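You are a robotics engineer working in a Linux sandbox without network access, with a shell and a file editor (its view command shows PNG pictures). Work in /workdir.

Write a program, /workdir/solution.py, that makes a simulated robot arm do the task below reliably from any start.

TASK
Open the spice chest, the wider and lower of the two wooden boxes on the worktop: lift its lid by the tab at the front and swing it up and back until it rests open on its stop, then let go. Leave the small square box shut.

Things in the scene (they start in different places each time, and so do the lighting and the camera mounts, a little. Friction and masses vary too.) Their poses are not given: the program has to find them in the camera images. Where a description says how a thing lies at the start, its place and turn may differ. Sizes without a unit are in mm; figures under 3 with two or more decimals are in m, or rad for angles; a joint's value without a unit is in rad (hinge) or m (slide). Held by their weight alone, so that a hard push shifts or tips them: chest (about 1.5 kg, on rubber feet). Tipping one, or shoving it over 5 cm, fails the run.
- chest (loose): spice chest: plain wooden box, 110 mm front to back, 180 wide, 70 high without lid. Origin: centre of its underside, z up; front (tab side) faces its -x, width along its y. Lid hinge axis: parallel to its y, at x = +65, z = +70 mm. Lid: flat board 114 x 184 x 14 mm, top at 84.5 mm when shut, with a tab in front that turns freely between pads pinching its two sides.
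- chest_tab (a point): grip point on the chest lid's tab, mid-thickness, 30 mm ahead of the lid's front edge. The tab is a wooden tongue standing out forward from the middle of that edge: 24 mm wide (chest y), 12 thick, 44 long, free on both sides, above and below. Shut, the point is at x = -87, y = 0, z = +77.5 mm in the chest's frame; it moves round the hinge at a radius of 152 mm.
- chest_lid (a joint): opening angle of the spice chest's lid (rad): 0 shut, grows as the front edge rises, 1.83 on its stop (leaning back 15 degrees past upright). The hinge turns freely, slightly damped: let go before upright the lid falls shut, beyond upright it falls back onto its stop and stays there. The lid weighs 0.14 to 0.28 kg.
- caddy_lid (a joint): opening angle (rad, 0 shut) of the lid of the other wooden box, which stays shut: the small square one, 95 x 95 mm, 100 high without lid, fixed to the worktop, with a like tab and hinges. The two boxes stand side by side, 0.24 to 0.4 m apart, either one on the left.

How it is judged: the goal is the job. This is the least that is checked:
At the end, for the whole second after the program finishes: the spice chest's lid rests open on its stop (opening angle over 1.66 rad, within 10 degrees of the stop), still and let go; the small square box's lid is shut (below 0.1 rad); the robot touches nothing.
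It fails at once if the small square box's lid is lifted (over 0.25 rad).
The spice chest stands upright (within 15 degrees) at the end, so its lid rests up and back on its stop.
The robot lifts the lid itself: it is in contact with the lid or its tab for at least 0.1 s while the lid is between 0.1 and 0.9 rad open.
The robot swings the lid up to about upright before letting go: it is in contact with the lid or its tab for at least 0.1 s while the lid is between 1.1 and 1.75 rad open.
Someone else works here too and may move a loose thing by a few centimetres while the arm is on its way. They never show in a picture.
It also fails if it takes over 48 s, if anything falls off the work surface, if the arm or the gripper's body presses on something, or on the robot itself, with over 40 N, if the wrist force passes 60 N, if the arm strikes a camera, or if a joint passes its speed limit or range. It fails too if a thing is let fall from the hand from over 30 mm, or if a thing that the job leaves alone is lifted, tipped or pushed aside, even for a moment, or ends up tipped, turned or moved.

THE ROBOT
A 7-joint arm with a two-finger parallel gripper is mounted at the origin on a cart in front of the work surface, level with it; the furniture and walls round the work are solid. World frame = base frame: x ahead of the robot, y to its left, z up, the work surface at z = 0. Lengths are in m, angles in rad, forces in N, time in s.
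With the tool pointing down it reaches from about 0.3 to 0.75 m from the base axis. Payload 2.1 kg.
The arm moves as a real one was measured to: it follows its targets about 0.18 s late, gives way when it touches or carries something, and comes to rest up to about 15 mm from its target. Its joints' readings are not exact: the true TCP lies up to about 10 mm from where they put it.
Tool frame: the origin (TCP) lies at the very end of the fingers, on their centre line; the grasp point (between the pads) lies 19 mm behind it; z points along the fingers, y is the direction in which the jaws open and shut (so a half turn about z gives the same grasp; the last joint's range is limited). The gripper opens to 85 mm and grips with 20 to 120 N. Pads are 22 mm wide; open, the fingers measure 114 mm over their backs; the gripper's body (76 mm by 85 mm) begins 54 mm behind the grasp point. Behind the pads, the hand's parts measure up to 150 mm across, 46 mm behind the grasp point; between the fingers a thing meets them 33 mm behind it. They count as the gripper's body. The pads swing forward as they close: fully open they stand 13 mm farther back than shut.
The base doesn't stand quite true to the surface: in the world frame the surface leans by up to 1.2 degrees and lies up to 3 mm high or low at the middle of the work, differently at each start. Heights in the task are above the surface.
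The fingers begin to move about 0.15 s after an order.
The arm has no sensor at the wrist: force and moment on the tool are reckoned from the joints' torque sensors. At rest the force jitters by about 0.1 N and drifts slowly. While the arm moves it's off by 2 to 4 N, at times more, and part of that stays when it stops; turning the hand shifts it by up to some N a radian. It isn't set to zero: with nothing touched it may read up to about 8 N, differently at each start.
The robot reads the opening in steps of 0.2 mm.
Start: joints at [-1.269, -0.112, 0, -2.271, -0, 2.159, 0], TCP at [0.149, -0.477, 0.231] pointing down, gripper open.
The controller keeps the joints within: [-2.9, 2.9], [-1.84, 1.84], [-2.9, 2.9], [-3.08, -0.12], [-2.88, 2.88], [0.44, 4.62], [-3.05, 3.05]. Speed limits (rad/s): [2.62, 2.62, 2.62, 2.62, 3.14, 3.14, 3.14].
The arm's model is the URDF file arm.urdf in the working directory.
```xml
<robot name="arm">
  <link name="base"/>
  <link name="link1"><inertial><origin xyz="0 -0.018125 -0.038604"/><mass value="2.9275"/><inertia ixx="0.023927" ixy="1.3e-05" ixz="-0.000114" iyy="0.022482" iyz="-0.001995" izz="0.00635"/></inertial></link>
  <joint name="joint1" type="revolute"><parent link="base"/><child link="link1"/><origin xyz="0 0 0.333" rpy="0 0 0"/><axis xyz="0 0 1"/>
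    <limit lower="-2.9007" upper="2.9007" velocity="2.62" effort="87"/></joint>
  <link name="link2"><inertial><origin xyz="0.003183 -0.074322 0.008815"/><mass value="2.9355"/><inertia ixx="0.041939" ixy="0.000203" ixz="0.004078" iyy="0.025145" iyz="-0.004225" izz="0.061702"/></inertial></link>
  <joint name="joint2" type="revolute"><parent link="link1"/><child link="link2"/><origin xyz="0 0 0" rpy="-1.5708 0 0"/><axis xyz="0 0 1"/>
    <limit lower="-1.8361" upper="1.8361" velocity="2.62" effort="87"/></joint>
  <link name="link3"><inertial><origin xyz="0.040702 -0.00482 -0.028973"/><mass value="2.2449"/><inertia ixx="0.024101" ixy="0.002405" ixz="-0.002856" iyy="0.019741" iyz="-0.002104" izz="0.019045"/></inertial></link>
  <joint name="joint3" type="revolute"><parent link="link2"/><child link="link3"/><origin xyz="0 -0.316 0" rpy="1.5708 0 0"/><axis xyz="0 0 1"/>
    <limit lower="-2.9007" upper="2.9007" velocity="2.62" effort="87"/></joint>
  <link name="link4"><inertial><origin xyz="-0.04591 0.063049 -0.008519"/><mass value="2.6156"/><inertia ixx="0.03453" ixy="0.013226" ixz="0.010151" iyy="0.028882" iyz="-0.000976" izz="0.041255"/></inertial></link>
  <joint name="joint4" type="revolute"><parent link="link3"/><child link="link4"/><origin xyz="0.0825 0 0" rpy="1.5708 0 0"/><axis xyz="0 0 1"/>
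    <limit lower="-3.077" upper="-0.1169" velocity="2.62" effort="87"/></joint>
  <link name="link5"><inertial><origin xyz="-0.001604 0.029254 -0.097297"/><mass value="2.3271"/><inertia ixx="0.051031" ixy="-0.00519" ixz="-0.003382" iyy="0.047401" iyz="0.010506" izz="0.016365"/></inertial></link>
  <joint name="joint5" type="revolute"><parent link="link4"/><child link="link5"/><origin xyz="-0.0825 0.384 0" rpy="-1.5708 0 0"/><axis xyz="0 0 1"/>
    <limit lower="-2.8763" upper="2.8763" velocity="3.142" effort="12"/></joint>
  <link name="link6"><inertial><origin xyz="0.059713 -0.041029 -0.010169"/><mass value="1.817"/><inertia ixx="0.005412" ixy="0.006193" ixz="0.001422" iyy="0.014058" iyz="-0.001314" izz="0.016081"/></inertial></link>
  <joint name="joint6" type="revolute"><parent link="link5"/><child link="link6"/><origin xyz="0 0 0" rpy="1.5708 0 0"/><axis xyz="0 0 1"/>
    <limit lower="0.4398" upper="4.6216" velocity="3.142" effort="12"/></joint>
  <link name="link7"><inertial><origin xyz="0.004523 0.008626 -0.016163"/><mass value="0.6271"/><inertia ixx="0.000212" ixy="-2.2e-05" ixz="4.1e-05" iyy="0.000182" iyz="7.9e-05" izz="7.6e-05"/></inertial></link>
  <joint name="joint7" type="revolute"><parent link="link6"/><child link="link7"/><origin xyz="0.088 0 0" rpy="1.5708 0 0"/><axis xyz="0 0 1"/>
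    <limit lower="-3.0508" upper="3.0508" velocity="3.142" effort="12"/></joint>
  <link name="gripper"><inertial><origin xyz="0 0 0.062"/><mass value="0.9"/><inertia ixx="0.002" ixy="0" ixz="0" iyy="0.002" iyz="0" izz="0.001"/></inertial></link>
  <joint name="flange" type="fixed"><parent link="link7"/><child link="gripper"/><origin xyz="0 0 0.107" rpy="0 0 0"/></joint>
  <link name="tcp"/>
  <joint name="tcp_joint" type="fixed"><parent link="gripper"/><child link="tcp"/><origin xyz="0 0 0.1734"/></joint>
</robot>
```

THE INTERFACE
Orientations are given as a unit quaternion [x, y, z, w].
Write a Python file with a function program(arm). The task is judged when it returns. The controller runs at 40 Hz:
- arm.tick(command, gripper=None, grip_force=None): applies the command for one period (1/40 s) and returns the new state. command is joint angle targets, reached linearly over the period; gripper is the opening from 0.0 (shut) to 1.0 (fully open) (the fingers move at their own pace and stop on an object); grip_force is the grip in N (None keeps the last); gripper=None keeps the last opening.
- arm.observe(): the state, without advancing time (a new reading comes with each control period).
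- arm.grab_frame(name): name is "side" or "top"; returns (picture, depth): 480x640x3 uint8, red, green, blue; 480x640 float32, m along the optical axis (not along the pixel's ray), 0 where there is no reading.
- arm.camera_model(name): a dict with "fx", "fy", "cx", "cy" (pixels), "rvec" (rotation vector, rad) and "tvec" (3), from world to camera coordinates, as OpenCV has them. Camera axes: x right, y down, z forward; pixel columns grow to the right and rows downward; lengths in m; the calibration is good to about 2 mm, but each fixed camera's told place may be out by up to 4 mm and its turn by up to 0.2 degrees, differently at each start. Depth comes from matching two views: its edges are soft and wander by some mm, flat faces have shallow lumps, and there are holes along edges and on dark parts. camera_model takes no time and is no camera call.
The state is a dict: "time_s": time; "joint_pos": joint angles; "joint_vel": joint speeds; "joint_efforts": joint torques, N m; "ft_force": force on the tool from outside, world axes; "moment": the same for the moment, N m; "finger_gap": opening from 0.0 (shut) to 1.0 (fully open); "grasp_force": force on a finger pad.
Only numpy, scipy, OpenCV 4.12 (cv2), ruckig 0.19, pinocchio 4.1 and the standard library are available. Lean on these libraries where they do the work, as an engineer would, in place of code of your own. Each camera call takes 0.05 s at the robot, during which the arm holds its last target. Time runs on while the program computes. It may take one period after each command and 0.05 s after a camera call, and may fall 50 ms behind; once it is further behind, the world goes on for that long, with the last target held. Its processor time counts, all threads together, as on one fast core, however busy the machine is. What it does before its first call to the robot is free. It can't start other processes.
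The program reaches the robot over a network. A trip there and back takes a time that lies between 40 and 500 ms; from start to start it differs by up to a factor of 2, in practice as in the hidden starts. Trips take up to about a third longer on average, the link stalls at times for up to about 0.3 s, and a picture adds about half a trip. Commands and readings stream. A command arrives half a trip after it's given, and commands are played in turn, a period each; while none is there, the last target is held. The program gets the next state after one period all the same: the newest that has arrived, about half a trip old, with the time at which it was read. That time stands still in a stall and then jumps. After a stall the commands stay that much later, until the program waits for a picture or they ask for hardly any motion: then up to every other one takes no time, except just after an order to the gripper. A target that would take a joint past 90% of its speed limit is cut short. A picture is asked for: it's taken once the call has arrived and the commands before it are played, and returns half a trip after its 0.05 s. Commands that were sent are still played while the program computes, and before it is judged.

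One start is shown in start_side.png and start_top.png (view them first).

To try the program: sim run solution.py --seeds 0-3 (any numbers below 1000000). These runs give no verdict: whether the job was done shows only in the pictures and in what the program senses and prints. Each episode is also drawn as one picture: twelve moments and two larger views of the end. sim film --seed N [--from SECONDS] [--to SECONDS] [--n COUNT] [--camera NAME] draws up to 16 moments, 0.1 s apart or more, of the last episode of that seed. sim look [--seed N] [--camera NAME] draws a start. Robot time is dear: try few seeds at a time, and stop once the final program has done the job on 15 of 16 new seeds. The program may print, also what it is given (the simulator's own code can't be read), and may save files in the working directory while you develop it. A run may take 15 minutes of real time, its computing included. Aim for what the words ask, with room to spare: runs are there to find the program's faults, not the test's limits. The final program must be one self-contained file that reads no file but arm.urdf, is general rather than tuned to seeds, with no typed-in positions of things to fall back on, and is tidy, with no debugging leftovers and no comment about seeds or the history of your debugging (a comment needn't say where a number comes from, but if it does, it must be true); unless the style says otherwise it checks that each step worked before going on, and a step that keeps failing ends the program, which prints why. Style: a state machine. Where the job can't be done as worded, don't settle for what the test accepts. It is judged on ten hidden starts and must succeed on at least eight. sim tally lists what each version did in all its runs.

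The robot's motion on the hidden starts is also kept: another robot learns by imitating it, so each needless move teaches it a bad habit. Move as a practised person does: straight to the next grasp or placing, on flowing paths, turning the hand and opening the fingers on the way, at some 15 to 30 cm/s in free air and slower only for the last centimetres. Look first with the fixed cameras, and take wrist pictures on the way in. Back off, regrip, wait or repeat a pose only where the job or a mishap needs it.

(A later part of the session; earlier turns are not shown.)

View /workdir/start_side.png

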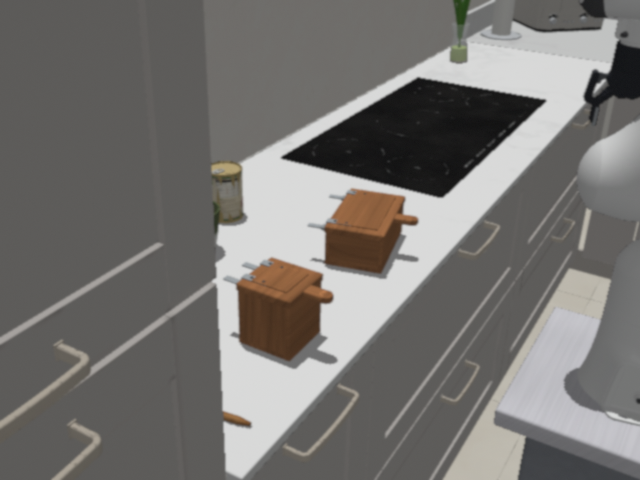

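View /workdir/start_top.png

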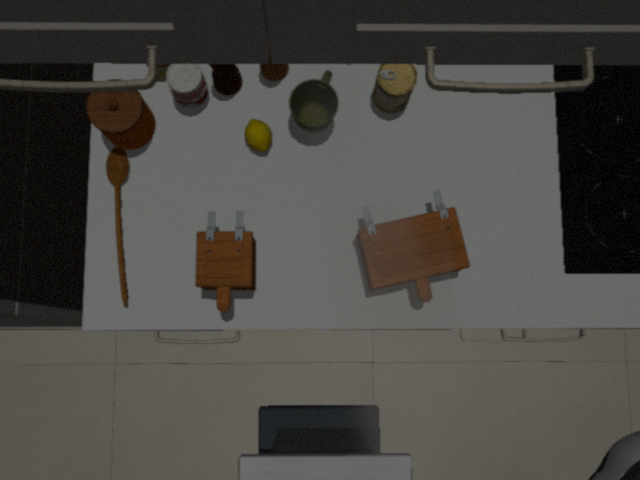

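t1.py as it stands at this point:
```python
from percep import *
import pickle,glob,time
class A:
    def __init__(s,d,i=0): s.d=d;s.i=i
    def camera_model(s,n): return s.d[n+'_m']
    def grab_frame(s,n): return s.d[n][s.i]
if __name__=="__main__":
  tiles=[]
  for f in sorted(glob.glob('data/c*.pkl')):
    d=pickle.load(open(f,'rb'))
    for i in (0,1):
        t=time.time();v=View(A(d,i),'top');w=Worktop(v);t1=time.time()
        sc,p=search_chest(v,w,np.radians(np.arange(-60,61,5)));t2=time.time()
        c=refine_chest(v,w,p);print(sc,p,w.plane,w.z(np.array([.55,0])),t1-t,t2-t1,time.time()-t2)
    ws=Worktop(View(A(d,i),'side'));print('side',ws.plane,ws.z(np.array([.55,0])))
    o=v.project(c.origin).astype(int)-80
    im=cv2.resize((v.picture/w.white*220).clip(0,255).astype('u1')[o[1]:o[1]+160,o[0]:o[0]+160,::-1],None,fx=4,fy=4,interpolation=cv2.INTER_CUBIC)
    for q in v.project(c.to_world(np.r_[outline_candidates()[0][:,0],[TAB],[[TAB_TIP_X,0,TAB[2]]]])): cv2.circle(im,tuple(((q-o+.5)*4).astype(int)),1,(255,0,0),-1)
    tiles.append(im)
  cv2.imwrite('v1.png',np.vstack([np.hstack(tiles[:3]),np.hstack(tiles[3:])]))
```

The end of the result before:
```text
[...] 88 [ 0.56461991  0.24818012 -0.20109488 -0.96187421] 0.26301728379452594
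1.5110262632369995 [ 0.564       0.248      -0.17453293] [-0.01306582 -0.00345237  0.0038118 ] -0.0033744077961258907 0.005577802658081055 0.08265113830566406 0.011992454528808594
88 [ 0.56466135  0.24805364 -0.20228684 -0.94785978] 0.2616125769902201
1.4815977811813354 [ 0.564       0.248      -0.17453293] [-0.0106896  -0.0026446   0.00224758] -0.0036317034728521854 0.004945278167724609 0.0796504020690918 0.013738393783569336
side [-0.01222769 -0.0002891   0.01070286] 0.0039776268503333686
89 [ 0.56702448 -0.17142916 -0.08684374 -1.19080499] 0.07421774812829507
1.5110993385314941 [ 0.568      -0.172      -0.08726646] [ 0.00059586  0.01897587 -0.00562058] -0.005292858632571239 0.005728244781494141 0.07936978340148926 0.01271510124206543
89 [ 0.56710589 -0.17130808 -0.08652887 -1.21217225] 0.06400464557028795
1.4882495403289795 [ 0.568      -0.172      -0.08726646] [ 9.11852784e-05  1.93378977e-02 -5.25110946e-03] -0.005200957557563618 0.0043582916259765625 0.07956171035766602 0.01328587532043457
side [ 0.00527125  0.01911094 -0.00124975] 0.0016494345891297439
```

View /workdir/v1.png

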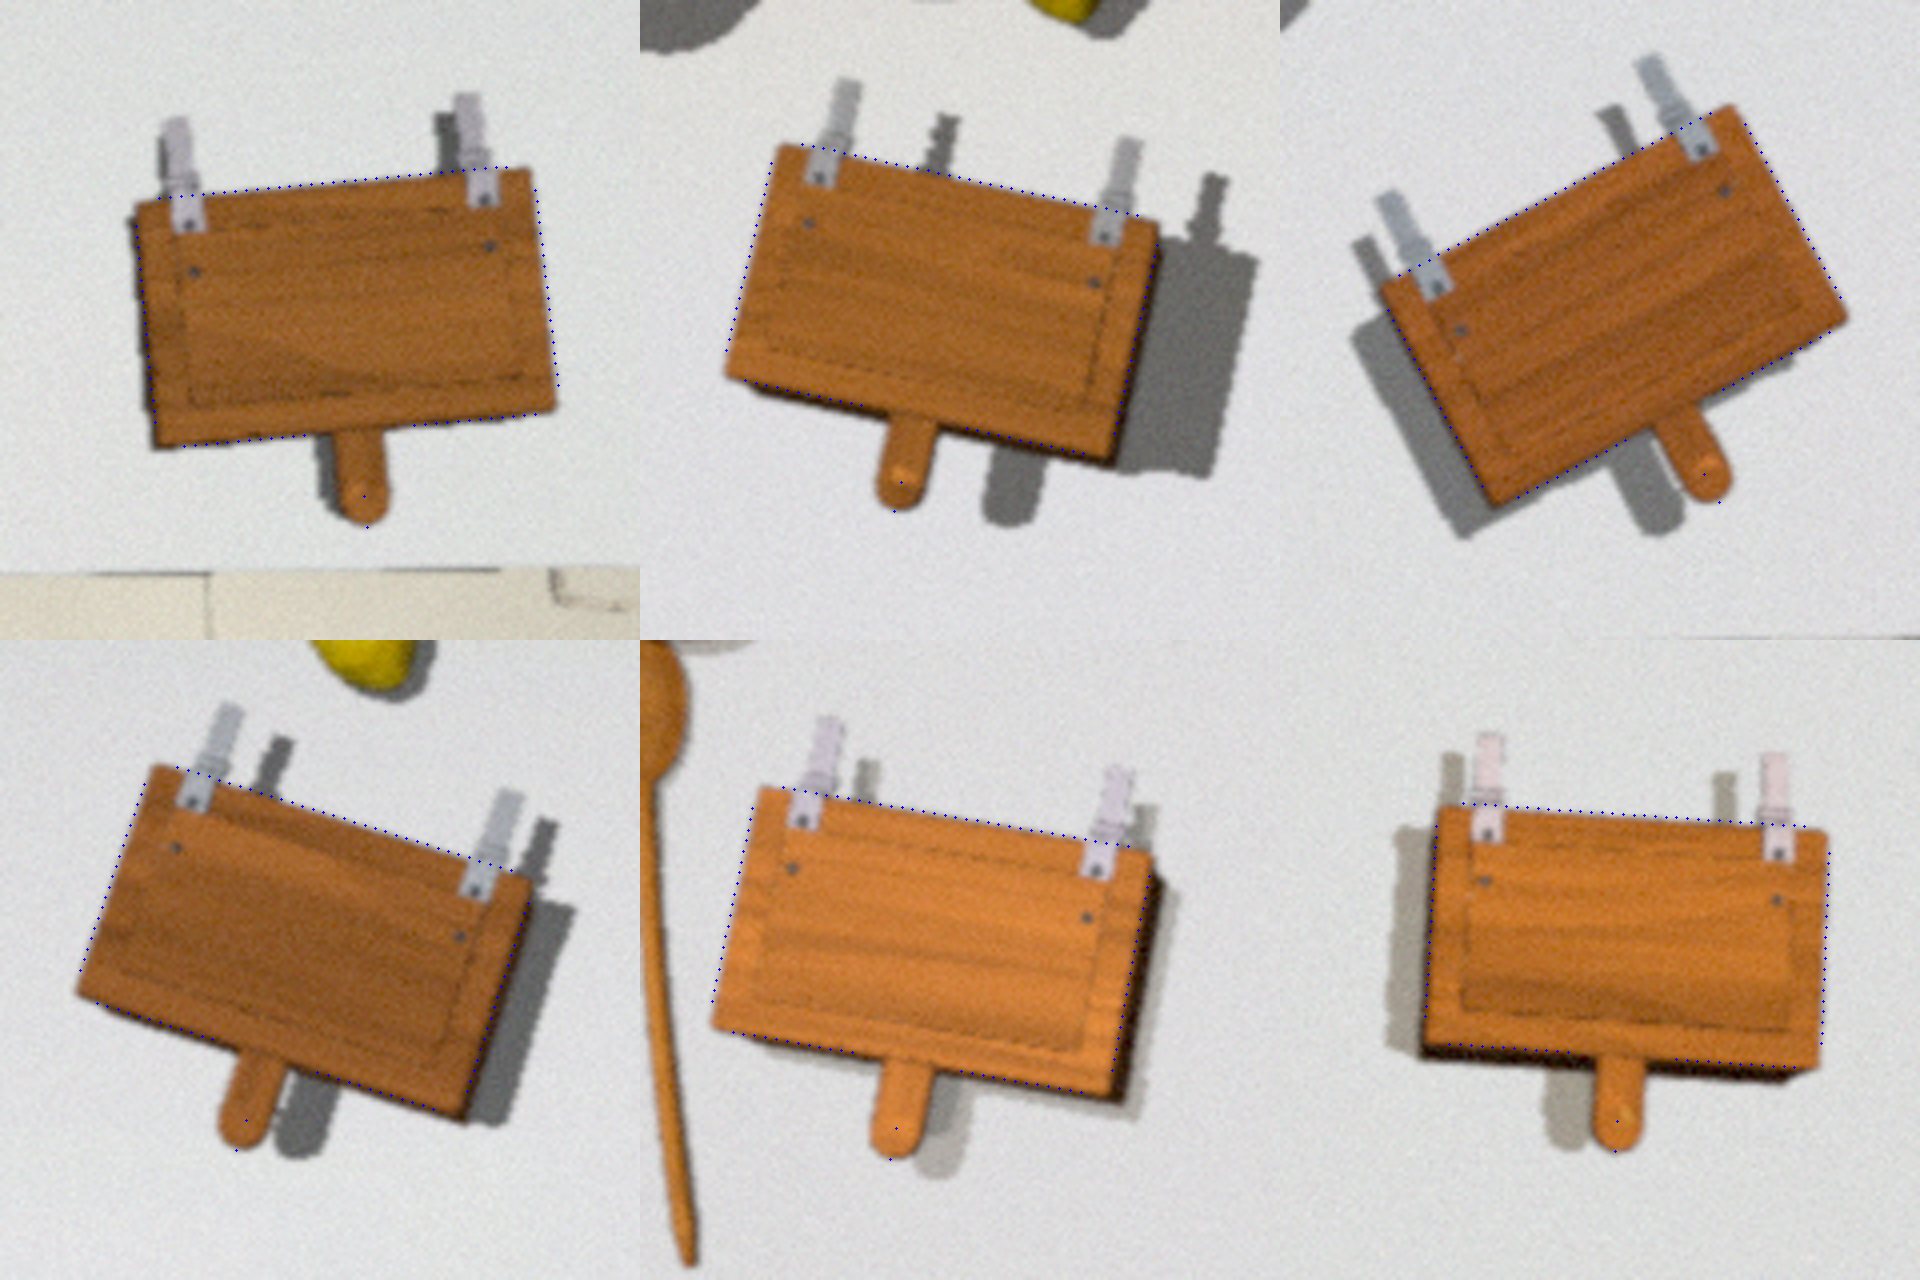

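```bash
cd /workdir; cat > exp_body.py <<'E'

import pickle,time
DT=1/40
class Kin:
    def __init__(s):
        s.m=pin.buildModelFromUrdf("arm.urdf"); s.d=s.m.createData(); s.f=s.m.getFrameId("tcp")
    def fk(s,q):
        pin.framesForwardKinematics(s.m,s.d,q); return s.d.oMf[s.f].copy()
    def ik(s,p,R,q,n=4):
        q=q.copy()
        for _ in range(n):
            T=s.fk(q); J=pin.computeFrameJacobian(s.m,s.d,q,s.f,pin.LOCAL_WORLD_ALIGNED)
            e=np.r_[p-T.translation,pin.log3(R@T.rotation.T)]
            Ji=J.T@np.linalg.inv(J@J.T+1e-5*np.eye(6))
            z=np.zeros(7); z[2]=-.1*q[2]
            q+=Ji@e+z-Ji@J@z
        return q
def mj(u): return u**3*(10-15*u+6*u*u)
def program(arm):
    k=Kin(); log=[]; pics=[]
    s=arm.observe(); q=s['joint_pos'].copy()
    v=View(arm,'top'); w=Worktop(v)
    c=refine_chest(v,w,search_chest(v,w,np.radians(np.arange(-60,61,10)))[1])
    st=dict(q=q,s=s,ph='')
    def tick(q,g=None):
        st['q']=q; st['s']=arm.tick(q,g,20); log.append((st['ph'],q.copy(),st['s']))
    def snap(tag):
        d=dict(tag=tag)
        for n in('top','side'): d[n]=[arm.grab_frame(n)]; d[n+'_m']=arm.camera_model(n)
        d['s']=arm.observe(); pics.append(d)
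    def hold(n,g=None):
        for i in range(n): tick(st['q'],g)
    def line(p,R,T):
        A=k.fk(st['q']); n=int(T/DT)
        for i in range(1,n+1):
            u=mj(i/n); tick(k.ik(A.translation+(p-A.translation)*u,pin.exp3(u*pin.log3(R@A.rotation.T))@A.rotation,st['q']))
    snap('start')
    pitch=np.radians(60)
    R=c.R@rot_y(-(np.pi/2-pitch))@np.diag([1,-1,-1.])
    g=c.to_world(TAB)+.016*R[:,2]; h=g-.05*R[:,2]
    A=k.fk(q); n=130; st['ph']='go'
    P=[A.translation,A.translation+[.2,.1,0],h-.12*R[:,2]+[.03,-.08,0],h]
    for i in range(1,n+1):
        u=mj(i/n); p=(1-u)**3*P[0]+3*u*(1-u)**2*P[1]+3*u*u*(1-u)*P[2]+u**3*P[3]
        tick(k.ik(p,pin.exp3(u*pin.log3(R@A.rotation.T))@A.rotation,st['q']))
    st['ph']='hover';hold(30); snap('hover')
    T=k.fk(st['s']['joint_pos']); e=h-T.translation; print('hover err',e,pin.log3(R@T.rotation.T),st['q'])
    st['ph']='down';line(g+e,R,1.); hold(30)
    e2=g-k.fk(st['s']['joint_pos']).translation; print('down err',e2); snap('down')
    st['ph']='close';hold(40,0.); snap('closed'); print(st['s'])
    p0=k.fk(st['q']).translation; n=130;st['ph']='arc'
    for i in range(1,n+1):
        tick(k.ik(p0+c.lid_to_world(TAB,1.75*mj(i/n))-c.to_world(TAB),R,st['q']))
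    hold(30); snap('up'); print(st['s'])
    st['ph']='open';hold(30,1.)
    st['ph']='back';line(k.fk(st['q']).translation+c.R@[-.09,0,.04],R,1.);hold(20); snap('end')
    pickle.dump(dict(log=log,pics=pics,pose=c.pose,R=c.R,o=c.origin),open('data/e_%.3f_%.3f.pkl'%tuple(c.pose[:2]),'wb'))
E
cat percep.py exp_body.py > exp.py; sim run exp.py --seeds 0-2; ls pics data
```

```text
seed 0: ran (17.14 s, 0.07 s of it while the program computed)
  peaks (forces smoothed over 0.04 s; joint_speed as a share of its limit): {'wrist_N': 5.85, 'joint_speed': 0.52}
  printed:
    87 [ 0.57262882  0.18474184 -0.30213844 -1.1903503 ] 0.06684294701420634
    hover err [ 0.00645405  0.00587593 -0.0015135 ] [ 0.00960283 -0.01261771  0.00091566] [ 4.66838909e-01  3.21767874e-02  2.63437010e-04 -2.53908902e+00
     -1.13024725e+00  2.75635194e+00  1.80169689e+00]
    down err [ 0.00061917 -0.00190656 -0.00041522]
    {'time_s': 8.2417, 'joint_pos': array([ 0.4308696 ,  0.19373891, -0.00514223, -2.44158563, -1.27079811,
            2.78802717,  1.91133522]), 'joint_vel': array([0.00147095, 0.00055324, 0.0002076 , 0.00072608, 0.00121295,
           0.00044205, 0.0007584 ]), 'joint_efforts': array([ -2.1368742 , -35.38365112,  -1.27765695,  23.1298511 ,
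            -0.08066559,   2.30318304,   0.84127395]), 'ft_force': array([-7.55740788, -1.08742659, -5.20546078]), 'moment': array([-0.15258138,  2.44163693, -0.12756335]), 'grasp_force': 24.0091672539711, 'finger_gap': 0.27406323185011705}
    {'time_s': 12.65, 'joint_pos': array([ 0.27016636,  0.22214267, -0.00535528, -2.05265567, -0.62583134,
            2.66048655,  1.0931132 ]), 'joint_vel': array([-1.15062077e-03,  8.31982162e-04,  2.88701505e-05,  1.07459912e-04,
           -1.73367409e-04, -1.07731110e-03, -6.25781543e-04]), 'joint_efforts': array([ -1.34568607, -40.9041413 ,  -0.62056739,  29.10492946,
             1.92755836,   4.42232281,  -0.23436649]), 'ft_force': array([-5.93965937, -1.2986811 , -4.97329497]), 'moment': array([-0.3003167 ,  2.3725317 , -0.19459036]), 'grasp_force': 24.456757307052612, 'finger_gap': 0.27406323185011705}
seed 1: ran (17.38 s)
  peaks (forces smoothed over 0.04 s; joint_speed as a share of its limit): {'wrist_N': 6.11, 'joint_speed': 0.38}
  printed:
    88 [ 0.53069442 -0.07163373  0.46815403 -0.80720397] 0.07654280413117998
    hover err [ 0.00500509 -0.00346192 -0.00213586] [-0.00892298 -0.01356703  0.00401381] [-3.10745021e-01 -9.57714461e-02  1.58156773e-04 -2.71271585e+00
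      1.18429354e+00  2.75830884e+00 -1.86662537e+00]
    down err [ 1.93325985e-03 -1.17838042e-03  1.51167443e-05]
    {'time_s': 8.3333, 'joint_pos': array([-0.26760855,  0.08564219,  0.00764669, -2.60848836,  1.39161548,
            2.8083834 , -2.02893383]), 'joint_vel': array([-0.00055856,  0.00100141, -0.0001677 ,  0.00071653, -0.00072665,
           -0.0006154 ,  0.00153612]), 'joint_efforts': array([ -0.62840608, -24.94402184,  -1.60523047,  17.31334688,
             0.83551217,   1.82441617,  -0.16202728]), 'ft_force': array([-1.03091798,  2.53447689,  3.21137231]), 'moment': array([-0.79619952,  0.27615415,  0.09106754]), 'grasp_force': 24.633866138756275, 'finger_gap': 0.27406323185011705}
    {'time_s': 12.7833, 'joint_pos': array([-0.09708925,  0.08542504,  0.00819204, -2.25763757,  0.6852502 ,
            2.71824705, -1.13889906]), 'joint_vel': array([-4.36876415e-04, -3.68165623e-05,  1.21663556e-04, -1.10013856e-04,
           -2.60558398e-04,  4.39619655e-04,  6.33667812e-04]), 'joint_efforts': array([  0.54003187, -27.94521379,  -0.60332302,  21.48840494,
            -0.52578552,   1.84653708,   0.84945731]), 'ft_force': array([-2.36069154,  0.30374118,  5.62741853]), 'moment': array([-0.95621834,  0.26272456, -0.04144621]), 'grasp_force': 27.18316152691841, 'finger_gap': 0.27406323185011705}
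seed 2: ran (16.53 s)
  peaks (forces smoothed over 0.04 s; joint_speed as a share of its limit): {'wrist_N': 8.41, 'joint_speed': 0.51}
  printed:
    89 [ 0.5878845   0.17147889 -0.24100982 -1.18200387] 0.09488511509912834
    hover err [ 0.00646634  0.00564584 -0.00148957] [ 0.01113034 -0.01085108  0.001679  ] [ 3.79005023e-01  4.85764595e-02  1.81688416e-04 -2.54134141e+00
     -1.23944071e+00  2.84057577e+00  1.78427203e+00]
    down err [ 0.00052712 -0.00225696 -0.00038264]
    {'time_s': 8.025, 'joint_pos': array([ 0.35238108,  0.21606491, -0.00368927, -2.42849699, -1.39540099,
            2.85510459,  1.91729098]), 'joint_vel': array([ 0.0009603 , -0.0007881 , -0.00063449, -0.00026347, -0.00069265,
            0.00025899, -0.00084617]), 'joint_efforts': array([ -1.25326193, -31.65387619,  -0.36301454,  18.07659714,
            -0.24151721,   2.13179567,   0.25816976]), 'ft_force': array([-7.13372724, -1.23809282,  1.02745884]), 'moment': array([-0.27085599,  1.34017457, -0.62367777]), 'grasp_force': 23.45076072961092, 'finger_gap': 0.27406323185011705}
    {'time_s': 12.3333, 'joint_pos': array([ 0.23659209,  0.25294813, -0.00340296, -2.03286955, -0.58320936,
            2.71370714,  0.98094213]), 'joint_vel': array([ 0.00090953, -0.00071539,  0.00073278, -0.00090264, -0.00016853,
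           -0.00087211, -0.00046308]), 'joint_efforts': array([ -0.61052483, -36.79582719,   0.04068819,  23.8340207 ,
             1.87112819,   2.69834951,  -0.80538614]), 'ft_force': array([-2.63097034, -1.06435922,  0.62570585]), 'moment': array([-0.15523045,  0.7163002 , -0.47063268]), 'grasp_force': 24.091496653854847, 'finger_gap': 0.27406323185011705}
seed 0 drawn, picture: /workdir/pics/film_9_0.png
seed 1 drawn, picture: /workdir/pics/film_9_1.png
seed 2 drawn, picture: /workdir/pics/film_9_2.png
3 run
data:
c218587558.pkl
c218587598.pkl
c218587632.pkl
c218587672.pkl
c218596304.pkl
c218596642.pkl
e_0.531_-0.072.pkl
e_0.573_0.185.pkl
e_0.588_0.171.pkl

pics:
film_9_0.png
film_9_1.png
film_9_2.png
```

View /workdir/pics/film_9_0.png

```bash
cd /workdir; cat > t2.py <<'E'
from exp import *
from t1 import A
import glob
k=Kin(); rows=[]
for f in sorted(glob.glob('data/e_*.pkl')):
    D=pickle.load(open(f,'rb')); w=Worktop(View(A(D['pics'][0]),'top')); r=[]
    for i,n in((1,'top'),(2,'top'),(3,'top'),(1,'side'),(3,'side')):
        d=D['pics'][i]; v=View(A(d),n); T=k.fk(d['s']['joint_pos'])
        o=v.project(T.translation).astype(int)-50
        im=cv2.resize((v.picture/(w.white if n=='top' else 220)*220).clip(0,255).astype('u1')[o[1]:o[1]+100,o[0]:o[0]+100,::-1],None,fx=4,fy=4,interpolation=cv2.INTER_CUBIC)
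        g=d['s']['finger_gap']; z=-.013*(g>.9)
        for q in v.project(np.array([[x,sy*(g*.0425),z] for x in(-.011,.011) for sy in(-1,1)])@T.rotation.T+T.translation): cv2.circle(im,tuple(((q-o+.5)*4).astype(int)),2,(0,255,0),-1)
        r.append(im)
    rows.append(np.hstack(r))
cv2.imwrite('v1.png',np.vstack(rows))
np.set_printoptions(precision=1,suppress=True,linewidth=200)
L=D['log']
for i in range(0,len(L),6):
    ph,q,s=L[i]; print(ph,'%.3f'%s['time_s'],k.fk(q).translation*1e3,(k.fk(s['joint_pos']).translation-k.fk(q).translation)*1e3,(s['joint_pos']-q)*1e3,s['ft_force'],'%.2f'%s['finger_gap'])
E
python t2.py
```

View /workdir/v1.png

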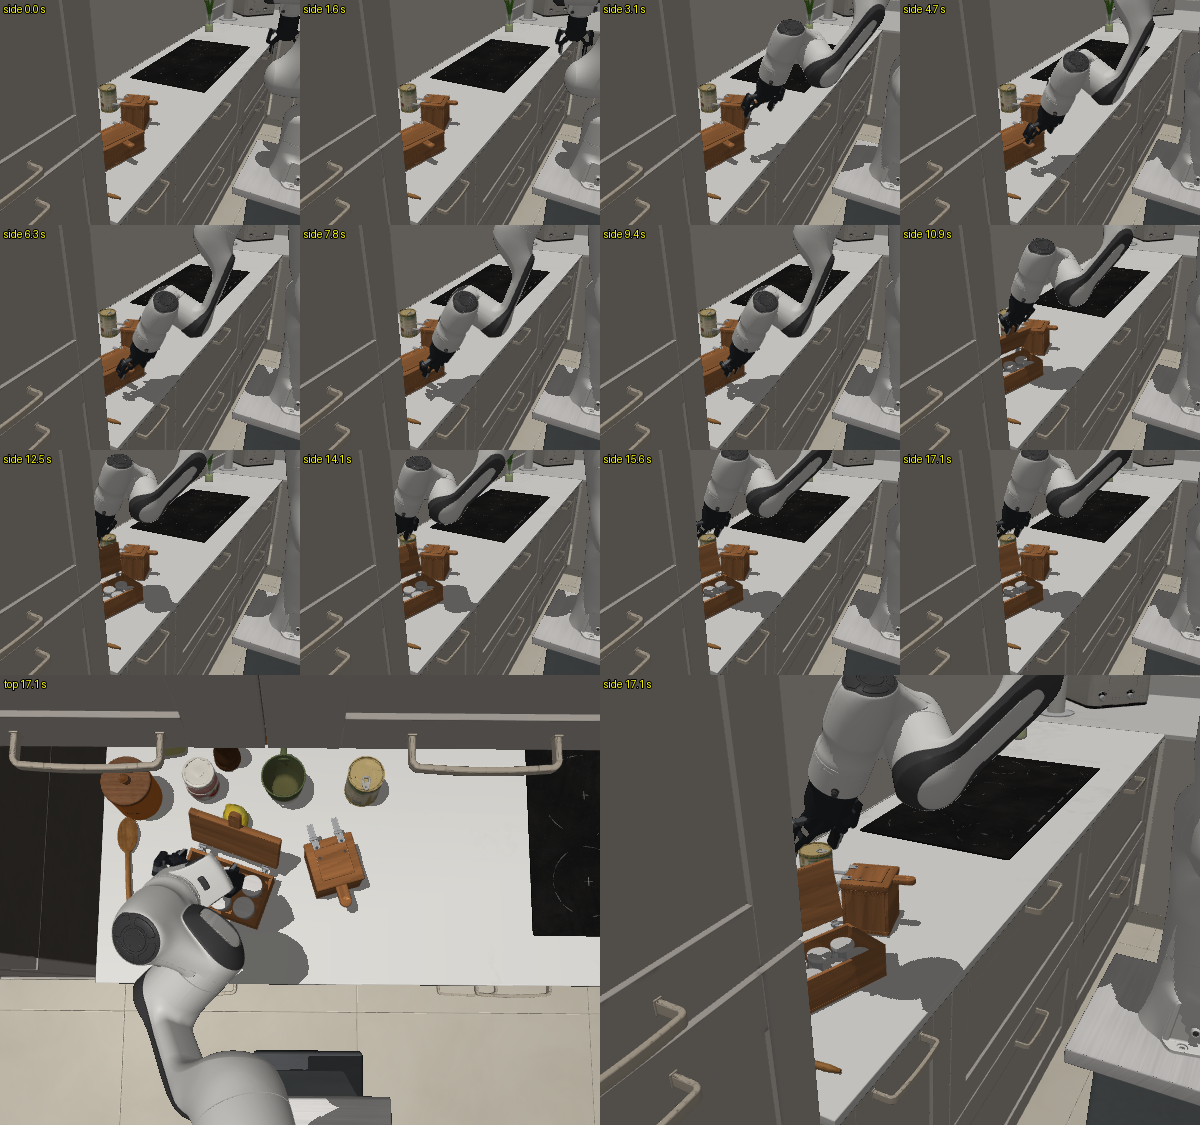

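```text
go 0.533 [ 148.8 -477.7  232.2] [-0. -0.  0.] [-0.  0.  0.  0.  0. -0. -0.] [-0.  -0.6 -3.7] 1.00
go 0.692 [ 149.6 -477.3  232.2] [-0.9 -0.4  0. ] [-1.2  0.9 -0.5  1.2 -0.6 -1.   0. ] [ 0.  -0.5 -3.8] 1.00
go 0.842 [ 153.9 -475.1  232.2] [-5.1 -2.7  0. ] [-7.6  5.8 -2.6  7.5 -3.3 -5.7  0.2] [ 0.  -0.5 -3.7] 1.00
go 0.992 [ 163.4 -469.6  232.2] [-13.9  -7.9   0. ] [-22.3  17.6  -6.   22.7  -9.3 -16.8   0.1] [-0.4 -0.9 -3.6] 1.00
go 1.142 [ 179.3 -458.9  232. ] [-24.8 -17.    0.2] [-43.4  40.2  -8.7  51.4 -19.3 -36.1  -0.9] [-1.6 -2.2 -2.7] 1.00
go 1.292 [ 201.5 -440.7  231.7] [-35.8 -31.4   0.6] [-70.   74.9 -10.5  94.1 -33.3 -59.8  -5. ] [-1.1 -1.3 -3.3] 1.00
go 1.442 [ 229.1 -412.3  230.9] [-44.9 -49.8   0.8] [-102.5  115.4  -11.9  140.   -44.9  -80.1  -15.9] [-0.5 -2.2 -4.2] 1.00
go 1.592 [ 260.8 -371.7  229.3] [-50.4 -71.    1.5] [-142.3  158.1  -14.1  185.3  -48.4  -98.4  -40.2] [-1.2 -2.5 -3.5] 1.00
go 1.750 [ 294.7 -318.2  226.6] [-50.4 -91.8   3.2] [-186.3  192.9  -18.   218.9  -45.1 -111.7  -76.5] [-1.1 -3.4 -4.5] 1.00
go 1.883 [ 328.8 -253.3  222.2] [ -52.3 -117.7    6.3] [-253.6  220.4  -27.1  246.3  -35.5 -130.4 -135.3] [-0.7 -2.2 -3.2] 1.00
go 2.042 [ 361.4 -180.1  215.8] [ -45.  -129.9   10. ] [-304.4  195.8  -33.9  227.5   -5.4 -143.4 -206.6] [-0.2 -3.4 -3.9] 1.00
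go 2.192 [ 390.9 -103.9  207.2] [ -39.6 -137.2   14.7] [-346.3  120.1  -36.5  178.    53.5 -165.7 -290.1] [-0.9 -1.5 -2. ] 1.00
go 2.342 [416.3 -30.4 196.3] [ -34.  -133.7   19.5] [-344.7    1.7  -29.    99.2  168.  -182.8 -375.2] [ 0.1 -1.4 -3.5] 1.00
go 2.500 [437.2  35.3 183.4] [ -29.4 -117.9   23.9] [-282.8 -115.9   -7.1    7.8  290.  -168.8 -422.8] [ 0.3 -0.5 -4.3] 1.00
go 2.642 [453.4  89.5 169.3] [ -29.4 -106.4   31.8] [-235.3 -208.5   28.8  -72.8  397.6 -136.4 -458.7] [ 0.2 -0.3 -3.3] 1.00
go 2.800 [465.4 130.4 154.9] [-29.4 -84.2  33.6] [-204.8 -243.1   81.3 -134.8  414.2  -72.  -418.3] [-0.5  0.3 -2.9] 1.00
go 2.942 [473.9 158.7 141.3] [-29.3 -64.3  33.1] [-193.2 -234.5  115.4 -154.5  370.6  -34.7 -347.9] [-1.1  0.7 -3.9] 1.00
go 3.092 [479.5 176.5 129.6] [-25.3 -44.1  29.8] [-148.5 -192.1  101.9 -135.1  288.6  -22.2 -258.5] [-0.6  0.4 -2.9] 1.00
go 3.242 [482.9 186.6 120.6] [-20.1 -29.3  23.7] [ -99.1 -142.8   72.7 -104.   218.9  -20.  -190.3] [-0.2  0.5 -2.6] 1.00
go 3.392 [484.9 191.8 114.6] [-15.6 -18.9  16.1] [ -61.   -98.3   48.1  -75.2  159.9  -18.1 -137.5] [ 0.7  0.5 -3. ] 1.00
go 3.542 [485.8 194.  111.6] [-12.2 -12.2   9.2] [-37.1 -63.4  32.1 -52.5 107.1 -15.4 -94.1] [-0.6 -0.1 -2.4] 1.00
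go 3.692 [486.  194.6 110.7] [-9.6 -8.2  4.1] [-24.3 -39.3  23.1 -36.4  64.5 -12.9 -60.8] [-0.5  0.2 -2.2] 1.00
hover 3.833 [486.  194.6 110.7] [-7.9 -6.4  1.6] [-18.7 -26.8  18.7 -27.4  41.2 -11.4 -42.8] [-1.4  0.8 -1.7] 1.00
hover 3.992 [486.  194.6 110.7] [-6.9 -5.8  1.1] [-16.4 -22.7  16.7 -23.7  33.6 -11.1 -36.8] [-1.2  0.6 -1.6] 1.00
hover 4.150 [486.  194.6 110.7] [-6.5 -5.7  1.4] [-15.8 -22.6  16.  -22.8  32.8 -11.1 -36.3] [-1.   0.4 -1.6] 1.00
hover 4.292 [486.  194.6 110.7] [-6.5 -5.7  1.5] [-15.6 -22.6  15.9 -22.7  32.7 -11.1 -36.3] [-1.   0.5 -1.6] 1.00
hover 4.450 [486.  194.6 110.7] [-6.5 -5.6  1.5] [-15.6 -22.6  15.8 -22.7  32.7 -11.1 -36.3] [-0.9  0.5 -1.4] 1.00
down 5.000 [486.2 194.6 110.5] [-6.6 -5.6  1.7] [-15.6 -23.3  16.  -23.2  33.5 -11.3 -36.9] [-0.9  0.6 -1.4] 1.00
down 5.150 [488.5 194.6 107.2] [-8.9 -5.7  5. ] [-13.7 -37.9  17.4 -32.9  49.1 -14.5 -50.5] [-0.9  0.5 -1.4] 1.00
down 5.308 [494.6 194.7  98.4] [-14.6  -5.9  13.6] [ -8.2 -74.1  19.3 -57.6  83.8 -21.9 -80.9] [-1.1  0.8 -1.2] 1.00
down 5.458 [503.  194.8  86.3] [-20.6  -6.2  22.9] [  -0.3 -112.5   18.1  -85.3  112.5  -28.3 -107.1] [-1.8  1.1 -1.2] 1.00
down 5.608 [511.  194.9  74.8] [-23.4  -6.2  26.7] [   8.  -127.    11.9  -98.6  115.4  -29.7 -110.4] [-1.6  1.2 -1.9] 1.00
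down 5.758 [515.9 195.   67.8] [-21.2  -5.7  22.1] [  14.4 -107.6    3.4  -87.8   93.2  -26.8  -89.9] [-1.3  0.6 -1.6] 1.00
down 5.908 [517.1 195.   66. ] [-15.5  -5.   12. ] [ 14.2 -66.5  -1.3 -59.6  61.  -21.9 -59.6] [-1.6  1.8 -2.2] 1.00
down 6.042 [517.1 195.   66. ] [-10.9  -4.5   4.5] [ 10.8 -36.4  -1.7 -37.7  41.8 -18.5 -41.3] [-1.   1.8 -2.9] 1.00
down 6.200 [517.1 195.   66. ] [-8.2 -3.9  1.3] [  9.  -21.8  -1.7 -26.   35.2 -16.6 -34.5] [-0.7  1.5 -2.7] 1.00
down 6.358 [517.1 195.   66. ] [-7.2 -3.5  1.7] [  9.  -20.7  -1.7 -23.5  34.4 -16.4 -33.4] [-0.5  0.6 -3.1] 1.00
down 6.508 [517.1 195.   66. ] [-7.  -3.4  1.9] [  9.  -20.7  -1.7 -23.1  34.4 -16.3 -33.3] [-0.9  0.8 -3.1] 1.00
down 6.650 [517.1 195.   66. ] [-7.  -3.4  1.9] [  9.  -20.7  -1.6 -23.1  34.3 -16.3 -33.2] [-0.8  0.7 -3.2] 1.00
close 7.150 [517.1 195.   66. ] [-7.  -3.4  1.9] [  9.  -20.7  -1.7 -23.1  34.3 -16.3 -33.1] [-0.9  0.9 -3.1] 1.00
close 7.283 [517.1 195.   66. ] [-7.  -3.4  1.9] [  9.  -20.7  -1.7 -23.   34.3 -16.2 -33.1] [-1.   0.8 -3.2] 0.93
close 7.450 [517.1 195.   66. ] [-7.  -3.4  1.9] [  9.  -20.7  -1.7 -23.   34.3 -16.2 -33.1] [-0.9  0.9 -3.1] 0.66
close 7.583 [517.1 195.   66. ] [-7.  -3.4  1.9] [  9.  -20.7  -1.7 -23.   34.3 -16.2 -33.1] [-0.8  1.  -3.1] 0.42
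close 7.742 [517.1 195.   66. ] [-6.8 -4.2  1.9] [  7.7 -20.9  -2.1 -23.3  33.5 -15.7 -32.4] [-7.1 -1.4  0.8] 0.27
close 7.892 [517.1 195.   66. ] [-6.8 -4.2  1.9] [  7.7 -20.9  -2.1 -23.3  33.5 -15.7 -32.1] [-7.2 -1.3  0.9] 0.27
arc 8.367 [517.1 195.   66. ] [-6.8 -4.2  1.9] [  8.  -20.9  -2.4 -23.3  33.5 -15.7 -32.1] [-7.2 -1.1  1. ] 0.27
arc 8.500 [517.1 195.   66.4] [-6.8 -4.2  1.5] [  9.  -19.9  -3.5 -22.8  31.8 -15.3 -30.2] [-7.1 -1.2  1. ] 0.27
arc 8.642 [517.2 194.9  68.3] [-6.9 -4.1 -0.4] [  9.7 -14.7  -4.3 -20.3  22.3 -14.7 -20.3] [-7.2 -1.4  1. ] 0.27
arc 8.808 [517.5 194.8  72.6] [-7.2 -4.  -4.7] [ 10.6  -3.2  -5.5 -15.    0.4 -13.4   2.3] [-7.1 -1.4  1. ] 0.27
arc 8.958 [518.3 194.4  79.8] [ -7.9  -3.6 -11.9] [ 11.8  15.6  -7.   -7.  -37.3 -11.   41.4] [-7.  -1.1 -0.3] 0.27
arc 9.108 [520.  193.8  90.2] [ -9.5  -3.  -22.1] [ 13.3  40.9  -8.7   2.3 -91.1  -6.8  98.8] [-6.9 -1.  -3.7] 0.27
arc 9.267 [523.3 192.8 103.5] [-11.9  -1.4 -33.5] [  15.    67.9  -10.1   10.4 -136.     0.3  154.7] [-5.7 -0.4 -6.4] 0.27
arc 9.408 [528.8 191.2 119.2] [-14.4   1.3 -42.5] [  16.7   86.9  -10.7   13.1 -166.7   10.4  196.5] [-6.5 -0.5 -6.6] 0.27
arc 9.558 [537.1 188.8 136.4] [-18.    4.9 -47.1] [  17.9   89.9  -10.3    4.3 -183.9   24.2  224. ] [-7.5 -1.5 -5.6] 0.27
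arc 9.617 [548.7 185.6 153.8] [-27.2   8.  -58.4] [  20.2   96.7   -8.6  -14.8 -245.2   40.6  294. ] [-7.3 -0.1 -5.2] 0.27
arc 9.850 [563.5 181.7 170.3] [-30.7   9.2 -47. ] [  23.1   51.1   -6.5  -46.8 -197.5   41.9  251.5] [-0.8  1.3 -7.4] 0.27
arc 10.008 [580.8 177.2 184.7] [-40.4  11.3 -46.1] [  26.8   20.5   -4.8  -84.4 -199.8   53.3  259.6] [-4.   1.4 -5.7] 0.27
arc 10.158 [599.9 172.3 196.1] [-49.1  12.8 -41.8] [  34.4  -15.9   -3.8 -118.8 -176.3   52.3  243.8] [-5.2  1.6 -5.2] 0.27
arc 10.308 [619.4 167.4 204.1] [-53.7  13.  -32.6] [  39.7  -52.8   -3.6 -142.4 -147.8   44.   217.2] [-4.7  1.3 -3.9] 0.27
arc 10.458 [638.2 162.7 208.9] [-54.8  12.  -21.6] [  40.1  -83.2   -3.8 -155.9 -121.9   36.5  187.3] [-2.   2.7 -6.6] 0.27
arc 10.592 [655.2 158.4 211. ] [-55.8  11.3 -13.3] [  40.1 -104.7   -4.1 -165.6 -104.4   30.7  165.7] [-2.8  1.9 -5.1] 0.27
arc 10.767 [669.5 154.9 211.2] [-49.4   8.5  -3.9] [  34.4 -109.7   -4.3 -152.   -78.6   20.   129.7] [-3.1  1.7 -3. ] 0.27
arc 10.908 [680.8 152.2 210.3] [-44.4   6.4   1.9] [  29.6 -109.6   -4.3 -140.6  -65.6   13.9  109.2] [-3.4  0.5 -2.2] 0.27
arc 11.058 [688.8 150.2 209.1] [-36.7   3.6   5.9] [  22.7  -99.6   -4.2 -120.2  -54.1    9.2   89.3] [-3.4  0.5 -1.3] 0.27
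arc 11.208 [693.8 149.  208.2] [-28.5   1.    7.9] [ 15.8 -84.4  -4.  -96.9 -45.3   6.1  72.9] [-3.5  0.2  0.3] 0.27
arc 11.358 [696.3 148.4 207.6] [-20.8  -1.4   8.4] [  9.6 -67.4  -3.7 -74.  -38.7   4.1  59.9] [-3.5 -0.4  0.7] 0.27
arc 11.517 [697.1 148.2 207.5] [-14.1  -3.4   8. ] [  4.5 -51.3  -3.6 -53.6 -33.8   2.5  49.8] [-3.1 -1.   0.4] 0.27
arc 11.667 [697.1 148.2 207.5] [-10.2  -4.5   7.6] [  1.7 -41.3  -3.5 -41.1 -31.3   1.4  44.2] [-3.  -1.1  0.1] 0.27
arc 11.808 [697.1 148.2 207.5] [-8.5 -5.   7.4] [  0.6 -37.   -3.5 -35.6 -30.4   0.5  42.2] [-2.4 -1.3  0.6] 0.27
arc 11.958 [697.1 148.2 207.5] [-8.1 -5.1  7.3] [  0.5 -36.   -3.5 -34.1 -30.2  -0.1  41.8] [-2.7 -1.   0.7] 0.27
arc 12.100 [697.1 148.2 207.5] [-8.1 -5.1  7.3] [  0.5 -35.9  -3.5 -34.1 -30.1  -0.2  41.7] [-2.6 -1.1  0.7] 0.27
arc 12.258 [697.1 148.2 207.5] [-8.1 -5.1  7.3] [  0.5 -35.9  -3.5 -34.1 -30.1  -0.2  41.7] [-2.7 -1.1  0.8] 0.27
open 12.708 [697.1 148.2 207.5] [-8.1 -5.1  7.3] [  0.5 -35.9  -3.5 -34.1 -30.1  -0.2  41.7] [-2.6 -1.1  0.7] 0.27
open 12.842 [697.1 148.2 207.5] [-8.1 -5.1  7.3] [  0.5 -35.9  -3.5 -34.1 -30.1  -0.2  41.7] [-2.5 -1.1  0.7] 0.27
open 13.008 [697.1 148.2 207.5] [-8.3 -5.   3.8] [  0.5 -29.7  -3.3 -32.6 -30.1  -0.2  40.9] [-0.5  0.7 -2.7] 0.53
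open 13.158 [697.1 148.2 207.5] [-8.1 -5.   0.6] [  0.5 -23.2  -3.3 -30.  -30.1  -0.2  40.9] [-0.6  0.4 -2.6] 0.79
open 13.308 [697.1 148.2 207.5] [-7.6 -4.9  0.3] [  0.5 -21.5  -3.3 -28.3 -30.1  -0.2  40.9] [-0.9  0.6 -2.5] 1.00
back 13.458 [696.8 148.3 207.6] [-7.  -4.8  0.6] [  0.2 -20.4  -3.2 -26.4 -29.9  -0.1  40.3] [-1.1  0.2 -2.6] 1.00
back 13.608 [690.2 149.9 210.6] [-0.3 -6.4 -2.3] [ -4.4  -0.1  -3.5  -5.6 -25.7   1.5  32.3] [-1.1  0.3 -2.8] 1.00
back 13.758 [672.9 153.9 218.4] [ 16.9 -10.2 -10.1] [-16.5  52.9  -4.5  46.7 -16.3   7.7  12.3] [-0.8  0.  -2.9] 1.00
back 13.908 [649.1 159.6 229.1] [ 40.  -12.1 -19.6] [-30.2 123.7  -6.  114.4  -7.1  20.2 -12.6] [ 0.6 -0.5 -4.1] 1.00
back 14.067 [626.7 164.9 239.3] [ 53.4  -8.8 -22.7] [-36.7 162.6  -5.4 149.8  -2.9  33.7 -33. ] [ 0.8  0.7 -4.7] 1.00
back 14.217 [612.9 168.2 245.5] [ 47.8  -3.9 -17.2] [-33.3 143.2  -0.8 132.8  -2.3  30.7 -38.8] [ 0.7  1.7 -4.4] 1.00
back 14.358 [609.4 169.1 247.1] [31.1  0.8 -7. ] [-21.3  88.8   4.3  88.3  -2.4  15.4 -29.9] [-0.5  1.  -3.4] 1.00
back 14.508 [609.4 169.1 247.1] [15.7  2.7  0.7] [ -9.1  39.6   4.8  46.9  -2.4   3.2 -21.5] [-0.2  1.  -3.4] 1.00
back 14.642 [609.4 169.1 247.1] [9.8 1.9 2. ] [ -7.   22.1   4.8  28.9  -2.4   1.6 -19.3] [ 0.6  1.6 -3. ] 1.00
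back 14.800 [609.4 169.1 247.1] [ 7.8  1.2 -0. ] [ -7.   20.2   4.8  23.   -2.4   1.6 -18.4] [ 0.   1.7 -3.7] 1.00
```

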